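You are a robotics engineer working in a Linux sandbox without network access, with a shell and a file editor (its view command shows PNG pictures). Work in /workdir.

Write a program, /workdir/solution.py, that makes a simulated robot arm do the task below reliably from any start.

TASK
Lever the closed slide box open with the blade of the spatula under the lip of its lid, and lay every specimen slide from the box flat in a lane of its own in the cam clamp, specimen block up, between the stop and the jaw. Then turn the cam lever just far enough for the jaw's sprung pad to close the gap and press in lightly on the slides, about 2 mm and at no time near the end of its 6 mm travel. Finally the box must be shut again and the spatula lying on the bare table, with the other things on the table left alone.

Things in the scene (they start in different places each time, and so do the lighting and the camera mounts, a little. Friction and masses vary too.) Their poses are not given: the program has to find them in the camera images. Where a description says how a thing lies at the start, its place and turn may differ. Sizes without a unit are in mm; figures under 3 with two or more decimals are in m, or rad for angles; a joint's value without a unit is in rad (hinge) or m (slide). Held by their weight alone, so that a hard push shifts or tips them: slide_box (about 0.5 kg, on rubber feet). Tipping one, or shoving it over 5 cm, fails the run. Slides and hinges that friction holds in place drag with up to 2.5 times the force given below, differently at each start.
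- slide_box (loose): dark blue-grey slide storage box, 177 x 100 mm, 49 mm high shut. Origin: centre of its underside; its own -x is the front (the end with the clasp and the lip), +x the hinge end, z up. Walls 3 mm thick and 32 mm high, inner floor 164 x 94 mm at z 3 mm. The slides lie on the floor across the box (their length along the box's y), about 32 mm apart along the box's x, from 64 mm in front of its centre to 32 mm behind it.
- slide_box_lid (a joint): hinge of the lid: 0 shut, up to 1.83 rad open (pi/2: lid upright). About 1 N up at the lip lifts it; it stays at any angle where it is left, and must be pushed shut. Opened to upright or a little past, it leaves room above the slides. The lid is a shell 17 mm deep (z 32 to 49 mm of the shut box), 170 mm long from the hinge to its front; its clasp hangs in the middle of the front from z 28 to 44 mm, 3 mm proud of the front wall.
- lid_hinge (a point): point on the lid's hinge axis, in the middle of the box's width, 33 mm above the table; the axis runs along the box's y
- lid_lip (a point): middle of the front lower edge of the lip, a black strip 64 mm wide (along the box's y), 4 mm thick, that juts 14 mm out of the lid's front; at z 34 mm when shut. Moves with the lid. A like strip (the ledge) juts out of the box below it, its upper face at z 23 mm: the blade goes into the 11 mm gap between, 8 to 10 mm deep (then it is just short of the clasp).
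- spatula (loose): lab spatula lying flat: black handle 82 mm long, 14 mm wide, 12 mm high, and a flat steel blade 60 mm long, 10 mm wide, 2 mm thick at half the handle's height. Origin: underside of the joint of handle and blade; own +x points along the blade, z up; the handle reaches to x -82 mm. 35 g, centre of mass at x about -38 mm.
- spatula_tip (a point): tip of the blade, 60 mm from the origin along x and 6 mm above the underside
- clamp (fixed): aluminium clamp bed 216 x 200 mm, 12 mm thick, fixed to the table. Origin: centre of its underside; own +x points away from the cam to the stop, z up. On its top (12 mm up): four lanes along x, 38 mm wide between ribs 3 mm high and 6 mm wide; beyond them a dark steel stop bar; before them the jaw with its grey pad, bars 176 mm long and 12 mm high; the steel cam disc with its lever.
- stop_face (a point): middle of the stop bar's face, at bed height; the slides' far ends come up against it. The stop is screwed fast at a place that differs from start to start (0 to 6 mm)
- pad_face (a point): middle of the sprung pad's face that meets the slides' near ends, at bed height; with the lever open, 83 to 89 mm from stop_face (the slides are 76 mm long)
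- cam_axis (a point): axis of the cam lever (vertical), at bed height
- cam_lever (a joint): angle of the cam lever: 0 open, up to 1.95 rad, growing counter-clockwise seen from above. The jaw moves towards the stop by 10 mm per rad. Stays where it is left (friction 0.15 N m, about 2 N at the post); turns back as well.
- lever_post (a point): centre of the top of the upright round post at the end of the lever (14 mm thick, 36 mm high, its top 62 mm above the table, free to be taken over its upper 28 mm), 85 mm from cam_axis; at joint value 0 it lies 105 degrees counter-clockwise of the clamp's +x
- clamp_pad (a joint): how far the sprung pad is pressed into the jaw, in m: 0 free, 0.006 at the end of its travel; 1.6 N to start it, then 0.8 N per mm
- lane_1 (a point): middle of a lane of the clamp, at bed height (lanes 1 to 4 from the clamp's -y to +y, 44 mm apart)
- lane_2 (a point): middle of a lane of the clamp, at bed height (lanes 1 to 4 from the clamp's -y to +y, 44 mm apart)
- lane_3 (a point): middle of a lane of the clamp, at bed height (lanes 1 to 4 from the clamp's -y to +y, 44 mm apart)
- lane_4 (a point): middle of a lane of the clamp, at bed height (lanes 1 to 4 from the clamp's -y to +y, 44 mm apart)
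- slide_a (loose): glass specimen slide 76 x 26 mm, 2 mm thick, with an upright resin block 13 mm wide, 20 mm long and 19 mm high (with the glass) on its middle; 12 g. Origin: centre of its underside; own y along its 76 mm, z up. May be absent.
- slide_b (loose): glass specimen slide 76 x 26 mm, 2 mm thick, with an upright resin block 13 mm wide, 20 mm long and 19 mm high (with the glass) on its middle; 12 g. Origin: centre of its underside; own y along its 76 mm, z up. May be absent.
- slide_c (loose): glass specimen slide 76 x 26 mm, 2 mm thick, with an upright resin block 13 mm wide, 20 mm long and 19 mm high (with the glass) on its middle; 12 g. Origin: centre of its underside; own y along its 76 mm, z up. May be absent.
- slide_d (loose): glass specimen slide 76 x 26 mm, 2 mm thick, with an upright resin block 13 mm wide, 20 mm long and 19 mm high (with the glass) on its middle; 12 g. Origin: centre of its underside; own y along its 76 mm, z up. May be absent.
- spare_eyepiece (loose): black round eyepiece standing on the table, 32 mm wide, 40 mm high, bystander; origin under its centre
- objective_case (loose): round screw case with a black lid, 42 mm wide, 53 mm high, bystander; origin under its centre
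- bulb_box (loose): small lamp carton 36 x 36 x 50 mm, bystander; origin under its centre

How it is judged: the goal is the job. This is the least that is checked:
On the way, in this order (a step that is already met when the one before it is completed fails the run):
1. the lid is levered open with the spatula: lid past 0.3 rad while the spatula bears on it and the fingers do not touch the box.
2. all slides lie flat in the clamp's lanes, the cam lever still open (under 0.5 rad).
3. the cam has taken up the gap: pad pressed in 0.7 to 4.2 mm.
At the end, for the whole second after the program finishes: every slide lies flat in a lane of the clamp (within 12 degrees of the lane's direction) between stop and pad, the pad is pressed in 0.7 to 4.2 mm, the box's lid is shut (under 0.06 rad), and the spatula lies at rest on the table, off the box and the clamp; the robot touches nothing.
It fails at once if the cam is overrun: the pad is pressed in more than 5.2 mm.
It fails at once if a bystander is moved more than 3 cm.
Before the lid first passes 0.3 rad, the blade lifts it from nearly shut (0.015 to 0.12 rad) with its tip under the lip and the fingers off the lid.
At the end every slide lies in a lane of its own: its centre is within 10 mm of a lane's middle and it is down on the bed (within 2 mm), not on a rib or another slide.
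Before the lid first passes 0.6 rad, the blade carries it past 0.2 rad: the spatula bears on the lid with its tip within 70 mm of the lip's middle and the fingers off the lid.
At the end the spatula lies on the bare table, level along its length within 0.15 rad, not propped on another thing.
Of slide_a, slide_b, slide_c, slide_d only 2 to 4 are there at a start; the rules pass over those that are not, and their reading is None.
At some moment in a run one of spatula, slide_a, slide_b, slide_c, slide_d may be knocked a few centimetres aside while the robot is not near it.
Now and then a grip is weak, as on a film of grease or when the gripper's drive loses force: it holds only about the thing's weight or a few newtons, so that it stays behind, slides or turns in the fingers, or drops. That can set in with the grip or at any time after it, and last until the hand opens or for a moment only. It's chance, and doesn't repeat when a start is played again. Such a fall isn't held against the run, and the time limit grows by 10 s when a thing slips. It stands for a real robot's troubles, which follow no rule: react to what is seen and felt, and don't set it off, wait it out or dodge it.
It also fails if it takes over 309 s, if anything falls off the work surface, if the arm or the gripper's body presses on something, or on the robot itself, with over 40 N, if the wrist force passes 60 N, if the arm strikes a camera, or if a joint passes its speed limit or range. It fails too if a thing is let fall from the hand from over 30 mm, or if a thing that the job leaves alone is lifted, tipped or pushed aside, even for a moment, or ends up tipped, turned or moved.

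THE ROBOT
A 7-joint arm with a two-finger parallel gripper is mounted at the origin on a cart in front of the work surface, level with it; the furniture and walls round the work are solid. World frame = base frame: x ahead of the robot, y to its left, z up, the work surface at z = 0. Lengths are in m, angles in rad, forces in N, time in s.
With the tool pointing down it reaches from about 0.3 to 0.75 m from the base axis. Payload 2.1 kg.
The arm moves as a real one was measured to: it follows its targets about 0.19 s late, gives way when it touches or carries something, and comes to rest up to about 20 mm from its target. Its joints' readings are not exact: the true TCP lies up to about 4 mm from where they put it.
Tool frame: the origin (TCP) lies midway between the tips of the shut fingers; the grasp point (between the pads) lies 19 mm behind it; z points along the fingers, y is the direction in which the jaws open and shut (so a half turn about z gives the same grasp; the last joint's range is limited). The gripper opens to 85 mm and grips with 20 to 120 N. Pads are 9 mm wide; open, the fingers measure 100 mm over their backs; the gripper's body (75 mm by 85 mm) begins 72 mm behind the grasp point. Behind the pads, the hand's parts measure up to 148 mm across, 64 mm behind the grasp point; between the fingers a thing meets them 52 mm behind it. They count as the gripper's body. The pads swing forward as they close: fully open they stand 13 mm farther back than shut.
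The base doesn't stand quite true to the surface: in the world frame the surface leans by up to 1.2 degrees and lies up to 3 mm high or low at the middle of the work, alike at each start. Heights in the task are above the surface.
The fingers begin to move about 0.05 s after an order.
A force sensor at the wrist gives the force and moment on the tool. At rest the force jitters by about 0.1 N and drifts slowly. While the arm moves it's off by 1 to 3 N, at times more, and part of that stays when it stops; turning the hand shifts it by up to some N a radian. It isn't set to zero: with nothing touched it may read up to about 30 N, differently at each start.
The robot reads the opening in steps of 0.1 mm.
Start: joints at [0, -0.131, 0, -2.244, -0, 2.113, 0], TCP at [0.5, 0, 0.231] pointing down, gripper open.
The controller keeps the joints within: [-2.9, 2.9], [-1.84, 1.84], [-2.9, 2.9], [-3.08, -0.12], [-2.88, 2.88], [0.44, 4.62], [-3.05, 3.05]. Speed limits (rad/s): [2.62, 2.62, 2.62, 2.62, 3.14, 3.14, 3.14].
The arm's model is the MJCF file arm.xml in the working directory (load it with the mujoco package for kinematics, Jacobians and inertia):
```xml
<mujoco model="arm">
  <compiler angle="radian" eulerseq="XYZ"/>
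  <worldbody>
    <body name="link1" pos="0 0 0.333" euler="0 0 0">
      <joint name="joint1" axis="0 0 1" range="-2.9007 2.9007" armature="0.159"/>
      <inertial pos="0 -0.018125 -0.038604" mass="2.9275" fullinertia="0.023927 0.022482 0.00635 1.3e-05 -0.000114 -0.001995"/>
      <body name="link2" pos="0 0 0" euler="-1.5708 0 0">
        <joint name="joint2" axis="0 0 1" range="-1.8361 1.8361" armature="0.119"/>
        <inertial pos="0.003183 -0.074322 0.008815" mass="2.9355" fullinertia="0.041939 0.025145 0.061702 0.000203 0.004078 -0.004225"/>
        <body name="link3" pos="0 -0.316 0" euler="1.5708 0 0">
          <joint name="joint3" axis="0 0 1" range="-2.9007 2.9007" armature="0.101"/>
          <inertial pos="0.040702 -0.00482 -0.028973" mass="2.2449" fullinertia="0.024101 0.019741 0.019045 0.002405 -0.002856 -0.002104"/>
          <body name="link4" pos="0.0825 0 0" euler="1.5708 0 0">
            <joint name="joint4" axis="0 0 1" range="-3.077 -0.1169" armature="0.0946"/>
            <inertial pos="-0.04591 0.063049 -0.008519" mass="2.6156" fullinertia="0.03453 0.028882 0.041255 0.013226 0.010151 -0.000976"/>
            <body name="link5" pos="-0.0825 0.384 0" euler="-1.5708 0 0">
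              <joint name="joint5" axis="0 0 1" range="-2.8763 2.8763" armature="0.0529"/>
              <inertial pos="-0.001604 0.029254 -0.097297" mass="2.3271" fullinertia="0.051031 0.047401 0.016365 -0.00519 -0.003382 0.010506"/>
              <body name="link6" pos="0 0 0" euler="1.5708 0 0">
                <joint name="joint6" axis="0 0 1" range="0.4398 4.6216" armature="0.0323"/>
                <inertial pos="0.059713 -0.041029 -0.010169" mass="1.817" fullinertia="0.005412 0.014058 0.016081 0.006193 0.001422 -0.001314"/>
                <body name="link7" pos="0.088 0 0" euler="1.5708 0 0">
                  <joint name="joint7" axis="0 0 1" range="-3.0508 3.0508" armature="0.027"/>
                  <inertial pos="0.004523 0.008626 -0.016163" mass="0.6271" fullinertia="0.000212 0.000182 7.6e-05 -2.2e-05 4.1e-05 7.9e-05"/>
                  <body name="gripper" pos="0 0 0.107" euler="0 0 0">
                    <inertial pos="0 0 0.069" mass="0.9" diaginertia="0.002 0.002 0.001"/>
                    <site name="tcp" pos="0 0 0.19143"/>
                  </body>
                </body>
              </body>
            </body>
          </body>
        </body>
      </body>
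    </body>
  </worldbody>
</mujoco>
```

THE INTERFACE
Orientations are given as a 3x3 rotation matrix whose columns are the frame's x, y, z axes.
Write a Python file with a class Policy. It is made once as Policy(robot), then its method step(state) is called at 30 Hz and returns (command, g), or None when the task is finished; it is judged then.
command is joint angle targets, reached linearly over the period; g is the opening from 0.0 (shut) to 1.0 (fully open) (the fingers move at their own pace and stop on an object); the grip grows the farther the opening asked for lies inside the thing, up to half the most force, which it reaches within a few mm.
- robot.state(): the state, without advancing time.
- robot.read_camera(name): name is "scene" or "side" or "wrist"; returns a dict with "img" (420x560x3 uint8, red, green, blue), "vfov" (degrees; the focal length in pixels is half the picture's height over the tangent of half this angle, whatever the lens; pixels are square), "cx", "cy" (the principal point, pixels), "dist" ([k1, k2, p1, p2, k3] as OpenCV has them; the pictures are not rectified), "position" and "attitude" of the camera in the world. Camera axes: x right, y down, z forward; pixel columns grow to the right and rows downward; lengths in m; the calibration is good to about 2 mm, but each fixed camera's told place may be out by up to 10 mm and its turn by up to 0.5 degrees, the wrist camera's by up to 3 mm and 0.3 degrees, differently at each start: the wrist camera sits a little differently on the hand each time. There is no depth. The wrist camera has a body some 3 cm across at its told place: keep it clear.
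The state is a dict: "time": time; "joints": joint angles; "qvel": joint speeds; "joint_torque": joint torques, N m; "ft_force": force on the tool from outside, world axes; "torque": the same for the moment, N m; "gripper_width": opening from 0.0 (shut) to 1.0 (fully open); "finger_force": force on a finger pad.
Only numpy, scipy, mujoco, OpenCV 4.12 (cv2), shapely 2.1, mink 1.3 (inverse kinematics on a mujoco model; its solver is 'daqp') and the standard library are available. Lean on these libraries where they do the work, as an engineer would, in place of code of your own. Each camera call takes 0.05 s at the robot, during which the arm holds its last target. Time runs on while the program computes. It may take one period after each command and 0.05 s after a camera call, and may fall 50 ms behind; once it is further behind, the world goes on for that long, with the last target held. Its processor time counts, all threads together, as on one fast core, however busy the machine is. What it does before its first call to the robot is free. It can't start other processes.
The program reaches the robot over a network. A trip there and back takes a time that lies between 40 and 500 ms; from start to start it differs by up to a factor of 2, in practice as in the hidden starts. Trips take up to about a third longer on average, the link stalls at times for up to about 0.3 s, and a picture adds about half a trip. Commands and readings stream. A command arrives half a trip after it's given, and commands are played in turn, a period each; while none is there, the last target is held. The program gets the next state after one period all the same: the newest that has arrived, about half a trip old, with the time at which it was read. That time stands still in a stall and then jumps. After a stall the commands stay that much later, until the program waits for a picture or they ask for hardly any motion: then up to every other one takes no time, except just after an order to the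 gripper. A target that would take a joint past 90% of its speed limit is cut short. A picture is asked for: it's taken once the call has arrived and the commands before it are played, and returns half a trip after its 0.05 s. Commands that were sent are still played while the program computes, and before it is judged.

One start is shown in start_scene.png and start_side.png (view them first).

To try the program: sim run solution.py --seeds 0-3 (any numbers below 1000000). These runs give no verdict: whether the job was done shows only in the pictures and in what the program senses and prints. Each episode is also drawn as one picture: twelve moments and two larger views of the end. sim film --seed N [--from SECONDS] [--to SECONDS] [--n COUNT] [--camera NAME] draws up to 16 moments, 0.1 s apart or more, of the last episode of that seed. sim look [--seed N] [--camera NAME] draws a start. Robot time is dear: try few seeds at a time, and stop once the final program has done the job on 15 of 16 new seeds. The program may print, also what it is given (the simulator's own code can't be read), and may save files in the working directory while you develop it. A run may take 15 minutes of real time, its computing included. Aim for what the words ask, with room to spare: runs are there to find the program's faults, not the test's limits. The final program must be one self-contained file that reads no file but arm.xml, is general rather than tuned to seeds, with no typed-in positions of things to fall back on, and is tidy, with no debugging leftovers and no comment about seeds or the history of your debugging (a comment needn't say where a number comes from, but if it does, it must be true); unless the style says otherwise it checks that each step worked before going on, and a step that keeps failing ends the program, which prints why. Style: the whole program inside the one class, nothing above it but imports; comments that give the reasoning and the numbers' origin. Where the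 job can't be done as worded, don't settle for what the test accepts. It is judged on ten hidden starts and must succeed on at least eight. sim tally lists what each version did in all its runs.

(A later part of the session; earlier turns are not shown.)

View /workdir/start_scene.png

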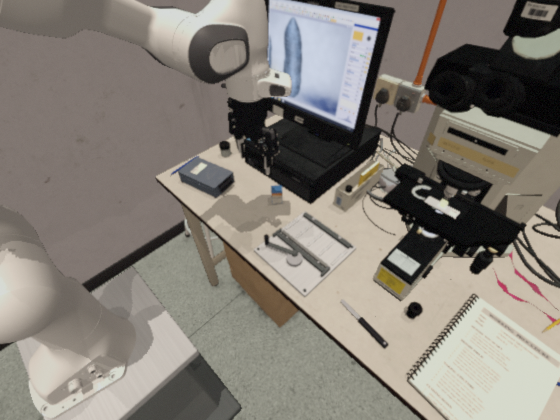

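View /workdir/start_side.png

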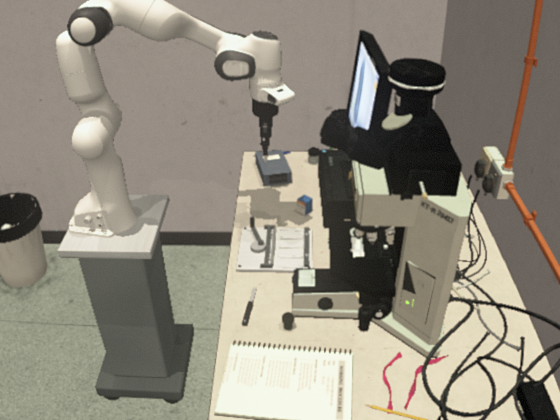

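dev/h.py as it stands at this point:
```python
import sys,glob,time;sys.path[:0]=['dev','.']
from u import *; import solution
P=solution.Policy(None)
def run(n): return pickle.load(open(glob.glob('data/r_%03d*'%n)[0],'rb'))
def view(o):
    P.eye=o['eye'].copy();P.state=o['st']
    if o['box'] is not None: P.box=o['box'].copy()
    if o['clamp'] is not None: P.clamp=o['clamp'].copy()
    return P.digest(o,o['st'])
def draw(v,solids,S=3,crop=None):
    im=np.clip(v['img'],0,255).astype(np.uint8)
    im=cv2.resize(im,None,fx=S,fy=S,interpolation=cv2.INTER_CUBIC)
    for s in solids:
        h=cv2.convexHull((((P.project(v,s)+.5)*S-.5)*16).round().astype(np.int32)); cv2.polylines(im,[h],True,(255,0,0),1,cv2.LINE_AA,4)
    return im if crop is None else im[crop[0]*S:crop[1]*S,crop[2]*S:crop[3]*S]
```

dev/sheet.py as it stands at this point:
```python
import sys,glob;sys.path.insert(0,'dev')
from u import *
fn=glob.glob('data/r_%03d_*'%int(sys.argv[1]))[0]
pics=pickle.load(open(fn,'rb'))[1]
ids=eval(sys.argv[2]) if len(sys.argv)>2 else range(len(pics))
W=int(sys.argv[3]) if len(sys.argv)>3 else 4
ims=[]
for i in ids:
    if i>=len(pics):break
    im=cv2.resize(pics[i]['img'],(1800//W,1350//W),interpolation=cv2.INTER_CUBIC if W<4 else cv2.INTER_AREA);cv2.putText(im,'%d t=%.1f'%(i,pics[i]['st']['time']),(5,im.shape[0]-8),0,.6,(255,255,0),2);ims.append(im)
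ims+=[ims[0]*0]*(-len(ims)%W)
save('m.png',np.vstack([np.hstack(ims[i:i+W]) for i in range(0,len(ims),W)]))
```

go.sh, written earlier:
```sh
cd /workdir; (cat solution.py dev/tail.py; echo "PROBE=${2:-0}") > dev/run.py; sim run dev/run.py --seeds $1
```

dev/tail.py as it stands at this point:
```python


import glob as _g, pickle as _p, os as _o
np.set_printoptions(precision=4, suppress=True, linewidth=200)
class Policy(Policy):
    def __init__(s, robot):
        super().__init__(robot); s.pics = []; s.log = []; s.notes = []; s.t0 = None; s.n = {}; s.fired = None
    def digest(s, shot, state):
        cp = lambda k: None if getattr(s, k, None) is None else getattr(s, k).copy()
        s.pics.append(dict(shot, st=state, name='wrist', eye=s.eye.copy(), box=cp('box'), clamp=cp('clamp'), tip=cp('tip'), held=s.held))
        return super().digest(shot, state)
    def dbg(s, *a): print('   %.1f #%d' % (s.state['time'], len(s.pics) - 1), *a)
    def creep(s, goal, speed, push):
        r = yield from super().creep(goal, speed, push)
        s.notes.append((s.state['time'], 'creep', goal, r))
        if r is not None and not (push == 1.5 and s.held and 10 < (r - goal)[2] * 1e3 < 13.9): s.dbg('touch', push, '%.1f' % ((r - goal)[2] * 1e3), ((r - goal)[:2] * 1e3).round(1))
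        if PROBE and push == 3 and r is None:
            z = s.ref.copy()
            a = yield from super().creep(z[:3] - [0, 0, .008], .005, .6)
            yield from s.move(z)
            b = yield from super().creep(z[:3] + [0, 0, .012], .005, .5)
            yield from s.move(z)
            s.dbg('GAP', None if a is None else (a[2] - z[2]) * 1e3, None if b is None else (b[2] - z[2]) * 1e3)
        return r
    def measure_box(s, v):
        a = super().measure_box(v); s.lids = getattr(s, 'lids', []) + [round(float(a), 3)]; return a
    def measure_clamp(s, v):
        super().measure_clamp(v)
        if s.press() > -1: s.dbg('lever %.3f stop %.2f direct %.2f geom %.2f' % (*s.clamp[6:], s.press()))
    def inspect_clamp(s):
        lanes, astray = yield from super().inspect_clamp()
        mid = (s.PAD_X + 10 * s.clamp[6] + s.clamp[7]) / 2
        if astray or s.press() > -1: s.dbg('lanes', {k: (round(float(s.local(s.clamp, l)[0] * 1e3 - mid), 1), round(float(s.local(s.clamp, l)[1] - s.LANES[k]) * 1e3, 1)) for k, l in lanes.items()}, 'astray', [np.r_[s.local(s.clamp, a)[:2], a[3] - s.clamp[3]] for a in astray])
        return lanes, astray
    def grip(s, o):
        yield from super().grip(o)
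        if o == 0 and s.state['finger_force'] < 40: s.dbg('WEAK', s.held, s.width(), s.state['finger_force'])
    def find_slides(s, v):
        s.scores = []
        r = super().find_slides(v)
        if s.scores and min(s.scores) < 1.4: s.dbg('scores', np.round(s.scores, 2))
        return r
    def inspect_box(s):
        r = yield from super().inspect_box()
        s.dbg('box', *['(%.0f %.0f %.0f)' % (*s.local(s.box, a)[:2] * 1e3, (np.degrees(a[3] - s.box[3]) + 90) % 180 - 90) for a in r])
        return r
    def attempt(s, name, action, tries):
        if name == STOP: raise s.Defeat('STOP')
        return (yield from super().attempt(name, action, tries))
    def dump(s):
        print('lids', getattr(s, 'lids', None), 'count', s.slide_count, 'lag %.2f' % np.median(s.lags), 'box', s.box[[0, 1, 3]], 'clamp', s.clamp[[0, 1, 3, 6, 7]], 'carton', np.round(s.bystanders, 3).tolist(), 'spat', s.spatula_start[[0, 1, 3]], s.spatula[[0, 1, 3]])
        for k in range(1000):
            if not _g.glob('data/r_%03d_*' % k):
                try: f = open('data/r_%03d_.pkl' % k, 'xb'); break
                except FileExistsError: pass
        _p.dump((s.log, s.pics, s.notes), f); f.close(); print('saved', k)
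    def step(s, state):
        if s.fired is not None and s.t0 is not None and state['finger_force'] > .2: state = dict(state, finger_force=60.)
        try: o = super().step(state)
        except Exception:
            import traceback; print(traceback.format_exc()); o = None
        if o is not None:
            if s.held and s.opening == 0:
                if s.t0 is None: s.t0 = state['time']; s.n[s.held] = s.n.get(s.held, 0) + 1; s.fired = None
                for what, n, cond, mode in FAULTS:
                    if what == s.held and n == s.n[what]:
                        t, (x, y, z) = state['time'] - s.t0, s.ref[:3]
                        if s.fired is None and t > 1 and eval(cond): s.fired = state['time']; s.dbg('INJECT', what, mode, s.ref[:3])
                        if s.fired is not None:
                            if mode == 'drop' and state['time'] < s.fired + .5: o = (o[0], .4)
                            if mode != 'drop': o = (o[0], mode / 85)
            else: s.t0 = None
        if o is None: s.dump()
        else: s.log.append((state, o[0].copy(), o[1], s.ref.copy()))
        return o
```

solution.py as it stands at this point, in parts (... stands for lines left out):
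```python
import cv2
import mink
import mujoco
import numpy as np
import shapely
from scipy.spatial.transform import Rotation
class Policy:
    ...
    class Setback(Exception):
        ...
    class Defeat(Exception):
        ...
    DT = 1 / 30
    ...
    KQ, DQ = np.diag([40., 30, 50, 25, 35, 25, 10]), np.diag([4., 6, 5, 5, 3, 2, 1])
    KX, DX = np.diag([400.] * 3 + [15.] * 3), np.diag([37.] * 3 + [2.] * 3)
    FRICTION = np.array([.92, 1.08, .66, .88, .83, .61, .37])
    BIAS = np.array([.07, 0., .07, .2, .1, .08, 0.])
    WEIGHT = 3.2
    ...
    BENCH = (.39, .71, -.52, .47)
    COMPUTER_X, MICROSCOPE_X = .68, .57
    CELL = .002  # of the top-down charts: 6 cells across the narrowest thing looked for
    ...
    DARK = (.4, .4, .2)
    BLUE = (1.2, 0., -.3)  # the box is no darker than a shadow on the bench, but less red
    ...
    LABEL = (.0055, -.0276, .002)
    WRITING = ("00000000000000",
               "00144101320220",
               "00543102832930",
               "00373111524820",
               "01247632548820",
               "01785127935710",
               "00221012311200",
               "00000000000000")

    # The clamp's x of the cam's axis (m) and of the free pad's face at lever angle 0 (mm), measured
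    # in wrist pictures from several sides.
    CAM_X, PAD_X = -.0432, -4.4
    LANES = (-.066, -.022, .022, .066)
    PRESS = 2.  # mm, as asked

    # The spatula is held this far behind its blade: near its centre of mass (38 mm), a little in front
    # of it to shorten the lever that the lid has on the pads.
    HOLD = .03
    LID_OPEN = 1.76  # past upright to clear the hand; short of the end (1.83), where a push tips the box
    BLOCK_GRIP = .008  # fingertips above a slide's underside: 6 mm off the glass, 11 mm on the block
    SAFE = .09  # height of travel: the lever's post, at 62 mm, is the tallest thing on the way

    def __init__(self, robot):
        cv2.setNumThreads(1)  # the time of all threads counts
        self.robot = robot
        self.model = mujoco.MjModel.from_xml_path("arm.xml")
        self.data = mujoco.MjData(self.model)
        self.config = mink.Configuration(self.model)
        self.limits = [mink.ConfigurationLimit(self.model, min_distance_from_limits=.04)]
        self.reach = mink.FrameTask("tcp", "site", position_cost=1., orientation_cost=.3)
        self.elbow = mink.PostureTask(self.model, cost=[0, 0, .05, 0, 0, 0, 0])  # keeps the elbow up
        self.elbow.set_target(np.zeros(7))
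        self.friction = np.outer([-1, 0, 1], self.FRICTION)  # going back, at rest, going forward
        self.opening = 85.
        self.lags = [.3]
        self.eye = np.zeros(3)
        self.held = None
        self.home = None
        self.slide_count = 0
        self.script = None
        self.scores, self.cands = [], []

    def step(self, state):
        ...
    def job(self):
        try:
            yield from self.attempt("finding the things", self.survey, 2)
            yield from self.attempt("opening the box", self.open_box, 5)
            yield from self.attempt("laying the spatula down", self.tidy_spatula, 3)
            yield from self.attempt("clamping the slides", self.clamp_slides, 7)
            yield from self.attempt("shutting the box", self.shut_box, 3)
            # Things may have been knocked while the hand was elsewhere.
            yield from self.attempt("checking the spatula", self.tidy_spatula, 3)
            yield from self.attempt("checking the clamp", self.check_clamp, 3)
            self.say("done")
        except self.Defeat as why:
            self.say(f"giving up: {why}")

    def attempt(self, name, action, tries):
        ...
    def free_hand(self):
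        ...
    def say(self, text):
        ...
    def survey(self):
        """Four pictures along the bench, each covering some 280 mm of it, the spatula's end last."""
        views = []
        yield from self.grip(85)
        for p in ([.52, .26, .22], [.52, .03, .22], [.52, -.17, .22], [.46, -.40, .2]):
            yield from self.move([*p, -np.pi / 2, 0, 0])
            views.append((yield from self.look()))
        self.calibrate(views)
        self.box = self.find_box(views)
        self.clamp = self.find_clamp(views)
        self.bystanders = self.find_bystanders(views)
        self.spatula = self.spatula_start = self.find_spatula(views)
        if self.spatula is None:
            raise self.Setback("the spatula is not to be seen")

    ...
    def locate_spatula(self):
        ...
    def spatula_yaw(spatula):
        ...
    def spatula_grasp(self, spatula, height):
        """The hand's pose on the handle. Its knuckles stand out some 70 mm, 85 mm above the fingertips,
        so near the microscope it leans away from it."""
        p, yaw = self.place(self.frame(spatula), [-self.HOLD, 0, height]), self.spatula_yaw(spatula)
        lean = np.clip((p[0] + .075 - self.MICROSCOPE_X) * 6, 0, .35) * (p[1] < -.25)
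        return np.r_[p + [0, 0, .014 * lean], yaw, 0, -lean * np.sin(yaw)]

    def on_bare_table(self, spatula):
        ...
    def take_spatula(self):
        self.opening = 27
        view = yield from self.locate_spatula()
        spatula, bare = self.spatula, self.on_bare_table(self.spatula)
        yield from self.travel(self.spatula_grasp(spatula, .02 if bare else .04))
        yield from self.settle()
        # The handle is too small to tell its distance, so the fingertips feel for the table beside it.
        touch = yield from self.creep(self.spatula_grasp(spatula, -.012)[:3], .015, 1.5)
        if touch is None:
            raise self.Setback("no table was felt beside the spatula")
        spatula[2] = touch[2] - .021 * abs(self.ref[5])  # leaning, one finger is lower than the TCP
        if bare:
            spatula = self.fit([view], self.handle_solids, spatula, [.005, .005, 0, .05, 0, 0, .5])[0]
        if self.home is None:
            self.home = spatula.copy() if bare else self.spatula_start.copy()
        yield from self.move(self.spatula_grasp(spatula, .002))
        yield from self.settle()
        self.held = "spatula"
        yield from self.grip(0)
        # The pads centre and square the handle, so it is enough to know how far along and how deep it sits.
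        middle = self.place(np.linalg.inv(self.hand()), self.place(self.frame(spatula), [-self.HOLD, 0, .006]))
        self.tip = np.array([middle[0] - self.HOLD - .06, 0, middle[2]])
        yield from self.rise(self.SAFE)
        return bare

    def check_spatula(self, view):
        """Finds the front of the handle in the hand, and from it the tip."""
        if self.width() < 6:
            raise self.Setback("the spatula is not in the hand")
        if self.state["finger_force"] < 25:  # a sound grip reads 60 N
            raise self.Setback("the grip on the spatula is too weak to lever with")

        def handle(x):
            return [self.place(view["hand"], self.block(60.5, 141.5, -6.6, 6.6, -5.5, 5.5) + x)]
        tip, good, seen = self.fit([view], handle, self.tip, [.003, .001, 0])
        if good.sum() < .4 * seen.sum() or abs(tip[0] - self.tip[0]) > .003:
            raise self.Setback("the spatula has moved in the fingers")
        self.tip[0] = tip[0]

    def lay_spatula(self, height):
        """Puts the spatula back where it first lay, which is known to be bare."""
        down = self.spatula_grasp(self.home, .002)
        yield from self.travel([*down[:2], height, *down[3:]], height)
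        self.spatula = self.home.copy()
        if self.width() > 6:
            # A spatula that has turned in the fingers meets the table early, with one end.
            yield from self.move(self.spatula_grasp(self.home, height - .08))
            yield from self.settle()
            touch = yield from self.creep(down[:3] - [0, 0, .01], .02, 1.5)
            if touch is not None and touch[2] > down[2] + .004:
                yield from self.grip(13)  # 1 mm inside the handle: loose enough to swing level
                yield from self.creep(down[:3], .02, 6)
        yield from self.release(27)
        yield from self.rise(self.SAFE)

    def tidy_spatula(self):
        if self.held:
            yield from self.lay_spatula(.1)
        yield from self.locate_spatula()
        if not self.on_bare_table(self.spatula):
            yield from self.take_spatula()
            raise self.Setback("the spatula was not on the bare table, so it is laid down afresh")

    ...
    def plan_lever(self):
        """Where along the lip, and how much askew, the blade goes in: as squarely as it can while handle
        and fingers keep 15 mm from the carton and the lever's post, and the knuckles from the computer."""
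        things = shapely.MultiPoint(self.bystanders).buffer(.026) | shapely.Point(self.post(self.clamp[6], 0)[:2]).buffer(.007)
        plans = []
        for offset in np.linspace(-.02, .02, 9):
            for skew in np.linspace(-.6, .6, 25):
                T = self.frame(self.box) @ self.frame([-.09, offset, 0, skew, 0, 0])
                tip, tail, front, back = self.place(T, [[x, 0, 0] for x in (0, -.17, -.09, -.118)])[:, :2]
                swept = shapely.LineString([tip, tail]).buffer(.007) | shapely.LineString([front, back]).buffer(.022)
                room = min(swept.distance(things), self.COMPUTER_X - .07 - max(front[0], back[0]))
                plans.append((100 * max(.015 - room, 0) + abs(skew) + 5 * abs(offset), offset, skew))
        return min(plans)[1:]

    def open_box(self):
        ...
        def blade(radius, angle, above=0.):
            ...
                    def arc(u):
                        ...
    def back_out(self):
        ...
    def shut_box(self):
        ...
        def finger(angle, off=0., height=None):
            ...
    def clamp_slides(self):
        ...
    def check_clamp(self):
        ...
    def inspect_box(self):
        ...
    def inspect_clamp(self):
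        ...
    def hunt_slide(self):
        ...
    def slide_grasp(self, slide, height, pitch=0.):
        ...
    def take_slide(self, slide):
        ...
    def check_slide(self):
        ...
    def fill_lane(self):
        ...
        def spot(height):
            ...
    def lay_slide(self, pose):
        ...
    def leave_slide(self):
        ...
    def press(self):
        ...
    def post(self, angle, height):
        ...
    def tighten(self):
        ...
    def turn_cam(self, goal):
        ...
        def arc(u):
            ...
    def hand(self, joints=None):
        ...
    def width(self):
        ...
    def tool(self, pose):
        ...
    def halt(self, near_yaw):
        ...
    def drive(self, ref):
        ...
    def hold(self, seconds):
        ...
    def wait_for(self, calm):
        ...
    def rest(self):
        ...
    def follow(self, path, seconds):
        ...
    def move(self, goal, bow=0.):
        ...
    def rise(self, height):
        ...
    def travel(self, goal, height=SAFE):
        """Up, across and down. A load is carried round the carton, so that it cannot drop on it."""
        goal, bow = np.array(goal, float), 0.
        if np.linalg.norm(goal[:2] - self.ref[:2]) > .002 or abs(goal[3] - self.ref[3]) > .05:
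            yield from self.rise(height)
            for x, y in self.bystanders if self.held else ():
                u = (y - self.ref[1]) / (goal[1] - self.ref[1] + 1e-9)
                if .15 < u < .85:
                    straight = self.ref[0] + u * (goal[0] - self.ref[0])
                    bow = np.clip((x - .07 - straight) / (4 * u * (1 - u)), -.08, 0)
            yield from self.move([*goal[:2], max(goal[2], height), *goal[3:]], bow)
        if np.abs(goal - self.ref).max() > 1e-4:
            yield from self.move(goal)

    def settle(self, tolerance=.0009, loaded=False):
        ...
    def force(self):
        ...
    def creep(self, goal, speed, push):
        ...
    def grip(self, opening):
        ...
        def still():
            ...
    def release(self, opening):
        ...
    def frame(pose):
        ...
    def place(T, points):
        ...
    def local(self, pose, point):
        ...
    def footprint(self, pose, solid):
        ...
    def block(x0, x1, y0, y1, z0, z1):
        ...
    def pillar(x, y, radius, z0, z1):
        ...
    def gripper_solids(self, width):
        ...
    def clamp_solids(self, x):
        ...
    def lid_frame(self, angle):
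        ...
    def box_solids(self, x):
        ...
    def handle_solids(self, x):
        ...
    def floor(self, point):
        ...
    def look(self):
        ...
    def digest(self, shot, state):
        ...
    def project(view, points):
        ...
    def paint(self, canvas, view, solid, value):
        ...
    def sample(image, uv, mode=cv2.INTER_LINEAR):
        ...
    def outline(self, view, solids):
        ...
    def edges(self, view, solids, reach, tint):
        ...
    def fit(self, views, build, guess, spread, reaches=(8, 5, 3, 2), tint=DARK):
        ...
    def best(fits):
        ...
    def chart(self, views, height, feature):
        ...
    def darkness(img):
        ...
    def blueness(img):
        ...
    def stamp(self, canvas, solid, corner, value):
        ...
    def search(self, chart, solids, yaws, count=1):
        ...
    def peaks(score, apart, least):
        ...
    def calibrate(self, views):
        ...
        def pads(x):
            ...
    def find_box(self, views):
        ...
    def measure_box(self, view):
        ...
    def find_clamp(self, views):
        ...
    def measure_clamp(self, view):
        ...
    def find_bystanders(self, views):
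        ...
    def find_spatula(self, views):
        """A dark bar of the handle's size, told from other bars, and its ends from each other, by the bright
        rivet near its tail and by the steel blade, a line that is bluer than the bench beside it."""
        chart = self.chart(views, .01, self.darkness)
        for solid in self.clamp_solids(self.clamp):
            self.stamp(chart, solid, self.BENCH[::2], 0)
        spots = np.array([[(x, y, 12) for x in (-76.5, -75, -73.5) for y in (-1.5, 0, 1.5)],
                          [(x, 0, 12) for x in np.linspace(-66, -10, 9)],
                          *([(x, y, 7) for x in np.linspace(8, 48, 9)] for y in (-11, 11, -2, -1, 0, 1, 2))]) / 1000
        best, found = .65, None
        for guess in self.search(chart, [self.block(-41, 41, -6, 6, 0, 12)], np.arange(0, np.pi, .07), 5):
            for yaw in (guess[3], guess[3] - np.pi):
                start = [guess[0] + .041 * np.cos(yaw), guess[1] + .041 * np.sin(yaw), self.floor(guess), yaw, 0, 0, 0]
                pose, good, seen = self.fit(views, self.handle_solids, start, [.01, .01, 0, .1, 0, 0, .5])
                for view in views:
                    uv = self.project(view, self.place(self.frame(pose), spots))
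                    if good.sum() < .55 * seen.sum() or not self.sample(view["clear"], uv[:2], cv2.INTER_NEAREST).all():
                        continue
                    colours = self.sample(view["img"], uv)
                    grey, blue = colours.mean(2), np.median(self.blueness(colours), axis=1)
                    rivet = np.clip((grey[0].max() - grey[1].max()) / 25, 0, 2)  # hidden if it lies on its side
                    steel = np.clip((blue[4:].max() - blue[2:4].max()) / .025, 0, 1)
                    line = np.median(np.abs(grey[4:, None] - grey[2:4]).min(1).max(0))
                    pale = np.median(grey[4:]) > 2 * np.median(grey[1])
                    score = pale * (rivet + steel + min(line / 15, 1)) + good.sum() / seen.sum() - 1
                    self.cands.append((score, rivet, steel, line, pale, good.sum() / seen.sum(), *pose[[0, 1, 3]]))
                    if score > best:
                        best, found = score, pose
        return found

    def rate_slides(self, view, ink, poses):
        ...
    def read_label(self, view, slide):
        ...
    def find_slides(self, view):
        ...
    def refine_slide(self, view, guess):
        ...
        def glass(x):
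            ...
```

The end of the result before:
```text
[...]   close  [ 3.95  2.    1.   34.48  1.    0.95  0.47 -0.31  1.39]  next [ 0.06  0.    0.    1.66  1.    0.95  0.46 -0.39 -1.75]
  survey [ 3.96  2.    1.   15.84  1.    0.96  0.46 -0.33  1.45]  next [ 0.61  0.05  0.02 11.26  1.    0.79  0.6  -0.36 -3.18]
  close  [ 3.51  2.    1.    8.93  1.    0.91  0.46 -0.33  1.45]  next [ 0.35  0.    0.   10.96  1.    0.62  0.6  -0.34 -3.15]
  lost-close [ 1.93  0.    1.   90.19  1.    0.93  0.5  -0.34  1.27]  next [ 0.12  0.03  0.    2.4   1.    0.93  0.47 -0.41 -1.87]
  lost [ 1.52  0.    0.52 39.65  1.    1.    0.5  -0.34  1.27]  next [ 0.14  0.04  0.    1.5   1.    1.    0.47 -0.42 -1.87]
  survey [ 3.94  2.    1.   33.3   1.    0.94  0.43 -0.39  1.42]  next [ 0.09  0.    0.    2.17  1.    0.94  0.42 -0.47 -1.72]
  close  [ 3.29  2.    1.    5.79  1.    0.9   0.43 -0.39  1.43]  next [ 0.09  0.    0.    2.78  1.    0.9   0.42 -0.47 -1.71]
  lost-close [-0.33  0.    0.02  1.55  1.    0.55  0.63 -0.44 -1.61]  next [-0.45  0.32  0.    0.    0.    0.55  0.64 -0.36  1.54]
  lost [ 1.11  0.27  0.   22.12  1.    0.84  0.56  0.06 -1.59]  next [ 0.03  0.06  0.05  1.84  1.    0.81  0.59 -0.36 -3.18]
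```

```bash
cd /workdir && python - <<'E'
s=open('solution.py').read()
def rep(a,b):
    global s
    assert s.count(a)==1,a
    s=s.replace(a,b)
rep("""        for solid in self.clamp_solids(self.clamp):
            self.stamp(chart""","""        for solid in [*self.clamp_solids(self.clamp), self.block(1000 * self.MICROSCOPE_X, 800, -500, -320, 0, 0)]:
            self.stamp(chart""")
rep("best, found = .65, None","best, found = .8, None  # in trial pictures it scored over 3 lying flat and 1.1 to 1.9 on its side")
rep("""    # The spatula is held this far behind its blade: near its centre of mass (38 mm), a little in front
    # of it to shorten the lever that the lid has on the pads.
    HOLD = .03
""","""    # How far behind its blade the spatula may be held. The first is best: near its centre of mass (38 mm),
    # a little in front of it to shorten the lever that the lid has on the pads.
    HOLDS = (.03, .045, .015, .06)
""")
rep("p, yaw = self.place(self.frame(spatula), [-self.HOLD, 0, height])","p, yaw = self.place(self.frame(spatula), [-self.shaft, 0, height])")
rep("""        spatula, bare = self.spatula, self.on_bare_table(self.spatula)
""","""        spatula, bare = self.spatula, self.on_bare_table(self.spatula)

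        def room(shaft):
            fingers = self.footprint(spatula, self.block(-10, 10, -30, 30, 0, 0) - [shaft, 0, 0])
            return min([.03] + [fingers.distance(shapely.Point(p)) for p in self.bystanders])  # from their centres
        self.shaft = max(self.HOLDS, key=room)
""")
rep("""        self.held = "spatula"
        yield from self.grip(0)
""","""        self.held = "spatula"
        yield from self.grip(0)
        if self.on_its_side():
            yield from self.grip(20)
            yield from self.move(self.spatula_grasp(spatula, .009))  # by its upper 5 mm, to be rolled over
            yield from self.settle()
            yield from self.grip(0)
""")
rep("[-self.HOLD, 0, .006]","[-self.shaft, 0, .006]")
rep("middle[0] - self.HOLD - .06","middle[0] - self.shaft - .06")
rep('''    def check_spatula(self, view):''','''    def on_its_side(self):
        return 6 < self.width() < 9  # in a sound grip the handle's 14 mm read 10 mm, and so its 12 mm about 8

    def check_spatula(self, view):''')
rep('''        if self.state["finger_force"] < 25:''','''        if self.on_its_side():
            raise self.Setback("the spatula lay on its side")
        if self.state["finger_force"] < 25:''')
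rep('''        if self.width() > 6:
            # A spatula that has turned''','''        if self.on_its_side():
            return (yield from self.roll_spatula())
        if self.width() > 6:
            # A spatula that has turned''')
rep('''    def tidy_spatula(self):''','''    def roll_spatula(self):
        """Sets the handle on its edge, leant past the 0.71 rad at which it tips, and draws the fingers away
        from under it. The hand leans towards the robot, where the bench ends and nothing stands."""
        pose = self.spatula_grasp(self.home, .035)
        side = -np.sign(np.sin(pose[3]))
        pose[5] = .85 * side
        yield from self.move([*pose[:2], self.ref[2], *pose[3:]])
        yield from self.move(pose)
        yield from self.creep(pose[:3] - [0, 0, .04], .015, 1.5)
        yield from self.release(17)
        yield from self.move(self.ref + np.r_[self.place(self.frame([0, 0, 0, pose[3], 0, 0]), [0, -.03 * side, .004]), 0, 0, 0])
        yield from self.rise(self.SAFE + .04)
        yield from self.move([*self.ref[:4], 0, 0])

    def tidy_spatula(self):''')
rep("""[[x, 0, 0] for x in (0, -.17, -.09, -.118)])[:, :2]""","""[[-x, 0, 0] for x in (0, .17, .06 + self.shaft, .088 + self.shaft)])[:, :2]""")
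rep("and fingers keep 15 mm from the carton and","and fingers keep 15 mm from the bystanders and")
rep("A load is carried round the carton, so","A load is carried round a bystander, so")
rep("""        if self.home is None:
            self.home = spatula.copy() if bare else self.spatula_start.copy()
""","""        if np.linalg.norm(spatula[:2] - self.home[:2]) < .01:
            self.home = spatula.copy()
""")
rep("self.spatula = self.spatula_start = self.find_spatula(views)","self.spatula = self.home = self.find_spatula(views)")
rep("        self.home = None\n","")
rep("spatula, bare = self.spatula, self.on","spatula, bare = self.spatula.copy(), self.on")
open('solution.py','w').write(s)
t=open('dev/tail.py').read().replace("s.spatula_start","s.home");open('dev/tail.py','w').write(t)
E
python - <<'E'
import sys;sys.path.insert(0,'dev')
from h import *
for yaw in (-1.57,1.57):
    side=-np.sign(np.sin(yaw));print(P.tool([0,0,0,yaw,0,.85*side])[:3,2].round(2),P.place(P.frame([0,0,0,yaw,0,0]),[0,-.03*side,.004]).round(3))
E
PROBE=1 sh dev/go.sh 4 "('spatula',1,'z>.07','drop')" a "clamping the slides" > a.txt 2>&1 &
sleep 1; sh dev/go.sh 14 "('spatula',1,'t>13','drop')" b "clamping the slides" > b.txt 2>&1; wait; cat a.txt b.txt
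```

```text
[ 0.75  0.   -0.66] [-0.03  -0.     0.004]
[ 0.75 -0.   -0.66] [-0.03   0.     0.004]
seed 4: ran (95.23 s, 3.19 s of it while the program computed)
  peaks (forces smoothed over 0.04 s; joint_speed as a share of its limit): {'wrist_N': 5.29, 'joint_speed': 0.79}
  printed:
       17.9 #4 touch 1.5 15.7 [-1.3  1.2]
       19.5 #4 INJECT spatula drop [ 0.4566 -0.362   0.0811]
      20.3 s  opening the box: the grip on the spatula is too weak to lever with
       29.7 #6 touch 1.5 15.9 [-1.3  0.7]
      34.1 s  opening the box: the spatula lay on its side
       41.6 #7 touch 1.5 14.9 [-0.8  0.8]
       51.9 #8 touch 1.5 15.8 [-0.8  1.3]
       63.2 #10 touch 1.2 9.3 [0.4 0. ]
       73.1 #10 GAP -3.9754484248258755 5.280616990456663
      83.9 s  lid open at 1.73 rad
      93.6 s  giving up: STOP
    lids [-0.001, 0.169, 0.409, 0.981, 1.731] count 0 lag 0.24 box [0.5169 0.2128 1.3855] clamp [ 0.5247 -0.083   0.1369  0.0461 82.9637] carton [[0.618, 0.09], [0.502, -0.41]] spat [ 0.454  -0.3333  1.4616] [ 0.4508 -0.3333  1.4728]
    saved 19
seed 4 drawn, picture: /workdir/pics/film_23_4.png
1 run
seed 14: ran (126.4 s, 4.13 s of it while the program computed)
  peaks (forces smoothed over 0.04 s; joint_speed as a share of its limit): {'wrist_N': 7.25, 'joint_speed': 0.66}
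  printed:
       18.6 #4 touch 1.5 15.4 [-1.4  1.7]
       29.8 #6 touch 1.2 9.1 [0.6 1.2]
       32.8 #6 INJECT spatula drop [0.5273 0.0972 0.0354]
      37.1 s  opening the box: the lid stayed at 0.00 rad, the blade went to 0.21
       61.7 #13 touch 1.5 15.5 [-2.1 -0.4]
      64.8 s  opening the box: the spatula did not lie flat, so it is laid down and taken afresh
       86.1 #14 touch 1.5 15.6 [-1.3  1.6]
       97.5 #16 touch 1.2 9.9 [0.1 0.4]
     113.4 s  lid open at 1.73 rad
     124.7 s  giving up: STOP
    lids [-0.001, 0.0, -0.001, 0.179, 0.432, 0.985, 1.735] count 0 lag 0.28 box [0.5248 0.2902 1.7928] clamp [ 0.5349 -0.1705  0.1048  0.0138 84.5191] carton [[0.58, 0.046], [0.552, -0.462]] spat [ 0.4327 -0.3865  1.436 ] [ 0.4306 -0.3849  1.4392]
    saved 20
seed 14 drawn, picture: /workdir/pics/film_24_14.png
1 run
```

```bash
cd /workdir && sim film --seed 4 --from 35 --to 46 --n 12 --camera side; python dev/sheet.py 20 '[7,8,9,12,13,14]' 3; sim tally | tail -3
```

View /workdir/m.png

```text
picture: /workdir/pics/part_3_4.png
version 14, dev/runa.py: 1 runs, on seeds 4; peak wrist force 5 N, highest fall 38 mm, largest shift of a thing to be left alone 0 mm
version 15, dev/runb.py: 1 runs, on seeds 14; peak wrist force 7 N, highest fall 17 mm, largest shift of a thing to be left alone 0 mm
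The program as it stands hasn't run.
```

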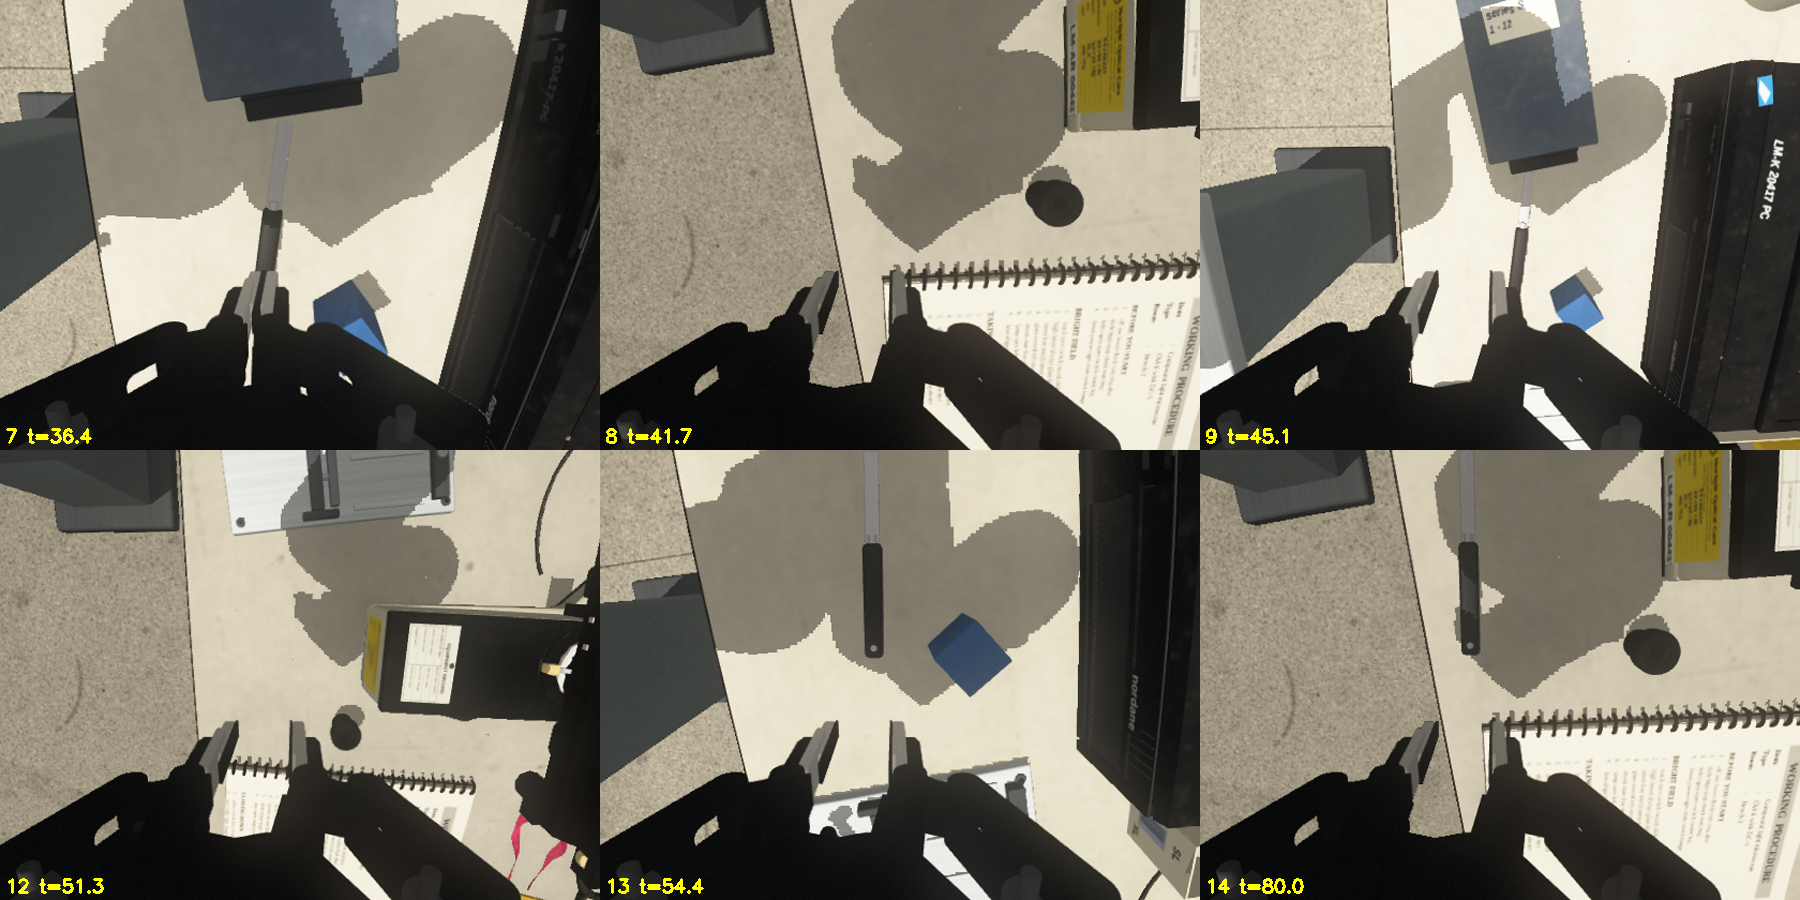

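```bash
cd /workdir && sh dev/go.sh 100-119 "" a "opening the box" > a.txt 2>&1; grep -E "lids|seed.*ran|: the|saved|Trace" a.txt | grep -v STOP | paste - - - | sed -E 's/ran \([^)]*\)//; s/lids None count 0//' | cut -c1-250
cat > dev/t15.py <<'E'
from h import *
ims=[]
for n in eval(sys.argv[1]):
    pics=run(n)[1];vs=[view(o) for o in pics[:4]];P.eye=np.zeros(3);P.calibrate(vs)
    P.box=P.find_box(vs);P.clamp=P.find_clamp(vs);by=P.find_bystanders(vs);P.cands=[];sp=P.find_spatula(vs)
    im=np.dstack([P.chart(vs,.03,lambda i:i[...,k]) for k in range(3)]);im=cv2.resize(np.uint8(np.clip(im,0,255)),None,fx=1.2,fy=1.2)
    for s in P.box_solids(P.box)+P.clamp_solids(P.clamp)+P.handle_solids(sp)+[P.place(P.frame(sp),P.block(0,60,-5,5,0,0))]+[P.pillar(*p*1000,24,0,1) for p in by]:
        cv2.polylines(im,[cv2.convexHull(((s[:,:2]-P.BENCH[::2])[:,::-1]/P.CELL*1.2).round().astype(np.int32))],True,(255,0,0))
    cv2.putText(im,'%d %.1f'%(n,max(P.cands)[0]),(2,14),0,.5,(0,255,0));ims.append(im)
ims+=[ims[0]*0]*(-len(ims)%3)
save('m.png',np.vstack([np.hstack(ims[i:i+3]) for i in range(0,len(ims),3)]))
E
python dev/t15.py 'range(21,41)'
```

View /workdir/m.png

```text
seed 100: 	     lag 0.29 box [0.542  0.2623 1.2765] clamp [ 0.5225 -0.1552 -0.0343  0.0301 82.7841] carton [[0.626, 0.092], [0.532, -0.398]] spat [ 0.4868 -0.3793  1.5276] [ 0.4868 -0.3793  1.5276]	    saved 21
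seed 101: 	     lag 0.26 box [0.544  0.2869 1.576 ] clamp [ 0.541  -0.0532 -0.0119  0.1733 79.4725] carton [[0.598, 0.108], [0.542, -0.454]] spat [ 0.4684 -0.3555  1.9213] [ 0.4684 -0.3555  1.9213]	    saved 23
seed 102: 	     lag 0.27 box [0.5304 0.2512 1.485 ] clamp [ 0.5331 -0.0838 -0.1185  0.1021 81.7222] carton [[0.63, 0.072], [0.598, -0.436]] spat [ 0.4894 -0.326   1.4217] [ 0.4894 -0.326   1.4217]	    saved 22
seed 103: 	     lag 0.23 box [0.5468 0.2061 1.7318] clamp [ 0.527  -0.1328 -0.1344  0.0053 84.5512] carton [[0.518, 0.042], [0.598, -0.438]] spat [ 0.4731 -0.3197  1.4245] [ 0.4731 -0.3197  1.4245]	    saved 24
seed 104: 	     lag 0.22 box [0.5462 0.3052 1.3831] clamp [ 0.5349 -0.0846 -0.0147  0.1694 80.5533] carton [[0.6, 0.078], [0.554, -0.446]] spat [ 0.4934 -0.3062  1.4779] [ 0.4934 -0.3062  1.4779]	    saved 25
seed 105: 	     lag 0.21 box [0.5445 0.2294 1.503 ] clamp [ 0.5311 -0.1094 -0.0361  0.0701 80.8716] carton [[0.614, 0.086], [0.498, -0.488]] spat [ 0.5241 -0.4026  1.8417] [ 0.5241 -0.4026  1.8417]	    saved 26
seed 106: 	     lag 0.27 box [0.5356 0.2467 1.5562] clamp [ 0.5158 -0.1548 -0.0295  0.0335 79.7258] carton [[0.596, 0.086], [0.55, -0.394]] spat [ 0.4843 -0.3756  1.6039] [ 0.4843 -0.3756  1.6039]	    saved 27
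seed 107: 	     lag 0.21 box [0.4916 0.2494 1.6664] clamp [ 0.5267 -0.1082 -0.118   0.1179 83.0841] carton [[0.604, 0.074], [0.59, -0.466]] spat [ 0.5003 -0.3736  1.4124] [ 0.5003 -0.3736  1.4124]	    saved 28
seed 108: 	     lag 0.25 box [0.5613 0.2706 1.4092] clamp [ 0.5221 -0.0722  0.1103  0.0643 81.7122] carton [[0.582, 0.09], [0.532, -0.456]] spat [ 0.4369 -0.3254  1.3801] [ 0.4369 -0.3254  1.3801]	    saved 29
seed 109: 	     lag 0.26 box [0.5508 0.2188 1.4169] clamp [ 0.5291 -0.1157  0.0493  0.0702 80.2278] carton [[0.598, 0.06], [0.572, -0.472]] spat [ 0.4326 -0.3356  1.5949] [ 0.4326 -0.3356  1.5949]	    saved 30
seed 110: 	     lag 0.22 box [0.569  0.2466 1.4535] clamp [ 0.5381 -0.1111  0.0798  0.1929 80.6702] carton [[0.606, 0.074], [0.504, -0.464]] spat [ 0.4843 -0.3277  1.7758] [ 0.4843 -0.3277  1.7758]	    saved 31
seed 111: 	     lag 0.27 box [0.4867 0.1909 1.502 ] clamp [ 0.5256 -0.1558 -0.1172  0.0946 83.7609] carton [[0.614, 0.092], [0.476, -0.47]] spat [ 0.5227 -0.399   1.5771] [ 0.5227 -0.399   1.5771]	    saved 32
seed 112: 	     lag 0.22 box [0.4725 0.2777 1.3744] clamp [ 0.5213 -0.169  -0.0066  0.1166 82.2847] carton [[0.584, 0.122], [0.522, -0.43]] spat [ 0.462  -0.3571  1.315 ] [ 0.462  -0.3571  1.315 ]	    saved 33
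seed 113: 	     lag 0.27 box [0.4775 0.2459 1.6474] clamp [ 0.5253 -0.1004  0.0382  0.2012 81.9132] carton [[0.606, 0.068], [0.54, -0.382]] spat [ 0.4658 -0.35    1.6335] [ 0.4658 -0.35    1.6335]	    saved 34
seed 114: 	     lag 0.22 box [0.4933 0.2984 1.8432] clamp [ 0.5512 -0.1706 -0.155   0.1613 84.6793] carton [[0.598, 0.092], [0.516, -0.4]] spat [ 0.4745 -0.3639  1.4931] [ 0.4745 -0.3639  1.4931]	    saved 36
seed 115: 	     lag 0.25 box [0.5536 0.2412 1.7282] clamp [ 0.5427 -0.1635 -0.1486  0.0532 79.6591] carton [[0.622, 0.038], [0.596, -0.436]] spat [ 0.4764 -0.3598  1.4938] [ 0.4764 -0.3598  1.4938]	    saved 35
seed 116: 	     lag 0.23 box [0.5022 0.2907 1.7739] clamp [ 0.5388 -0.1532  0.103   0.0692 82.1667] carton [[0.628, 0.082], [0.55, -0.406]] spat [ 0.4319 -0.366   1.541 ] [ 0.4319 -0.366   1.541 ]	    saved 37
seed 117: 	     lag 0.22 box [0.5079 0.2183 1.435 ] clamp [ 0.5234 -0.1741 -0.14    0.0902 80.4985] carton [[0.604, 0.1], [0.552, -0.398]] spat [ 0.4271 -0.3642  1.3786] [ 0.4271 -0.3642  1.3786]	    saved 38
seed 118: 	     lag 0.22 box [0.5366 0.2636 1.431 ] clamp [ 0.524  -0.1036  0.0444  0.1315 83.7277] carton [[0.602, 0.08], [0.548, -0.43]] spat [ 0.4446 -0.4023  1.487 ] [ 0.4446 -0.4023  1.487 ]	    saved 39
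seed 119: 	     lag 0.25 box [0.5201 0.238  1.3723] clamp [ 0.5366 -0.0835 -0.0255  0.1735 78.9765] carton [[0.588, 0.098], [0.536, -0.356]] spat [ 0.4765 -0.4051  1.6674] [ 0.4765 -0.4051  1.6674]	    saved 40
```

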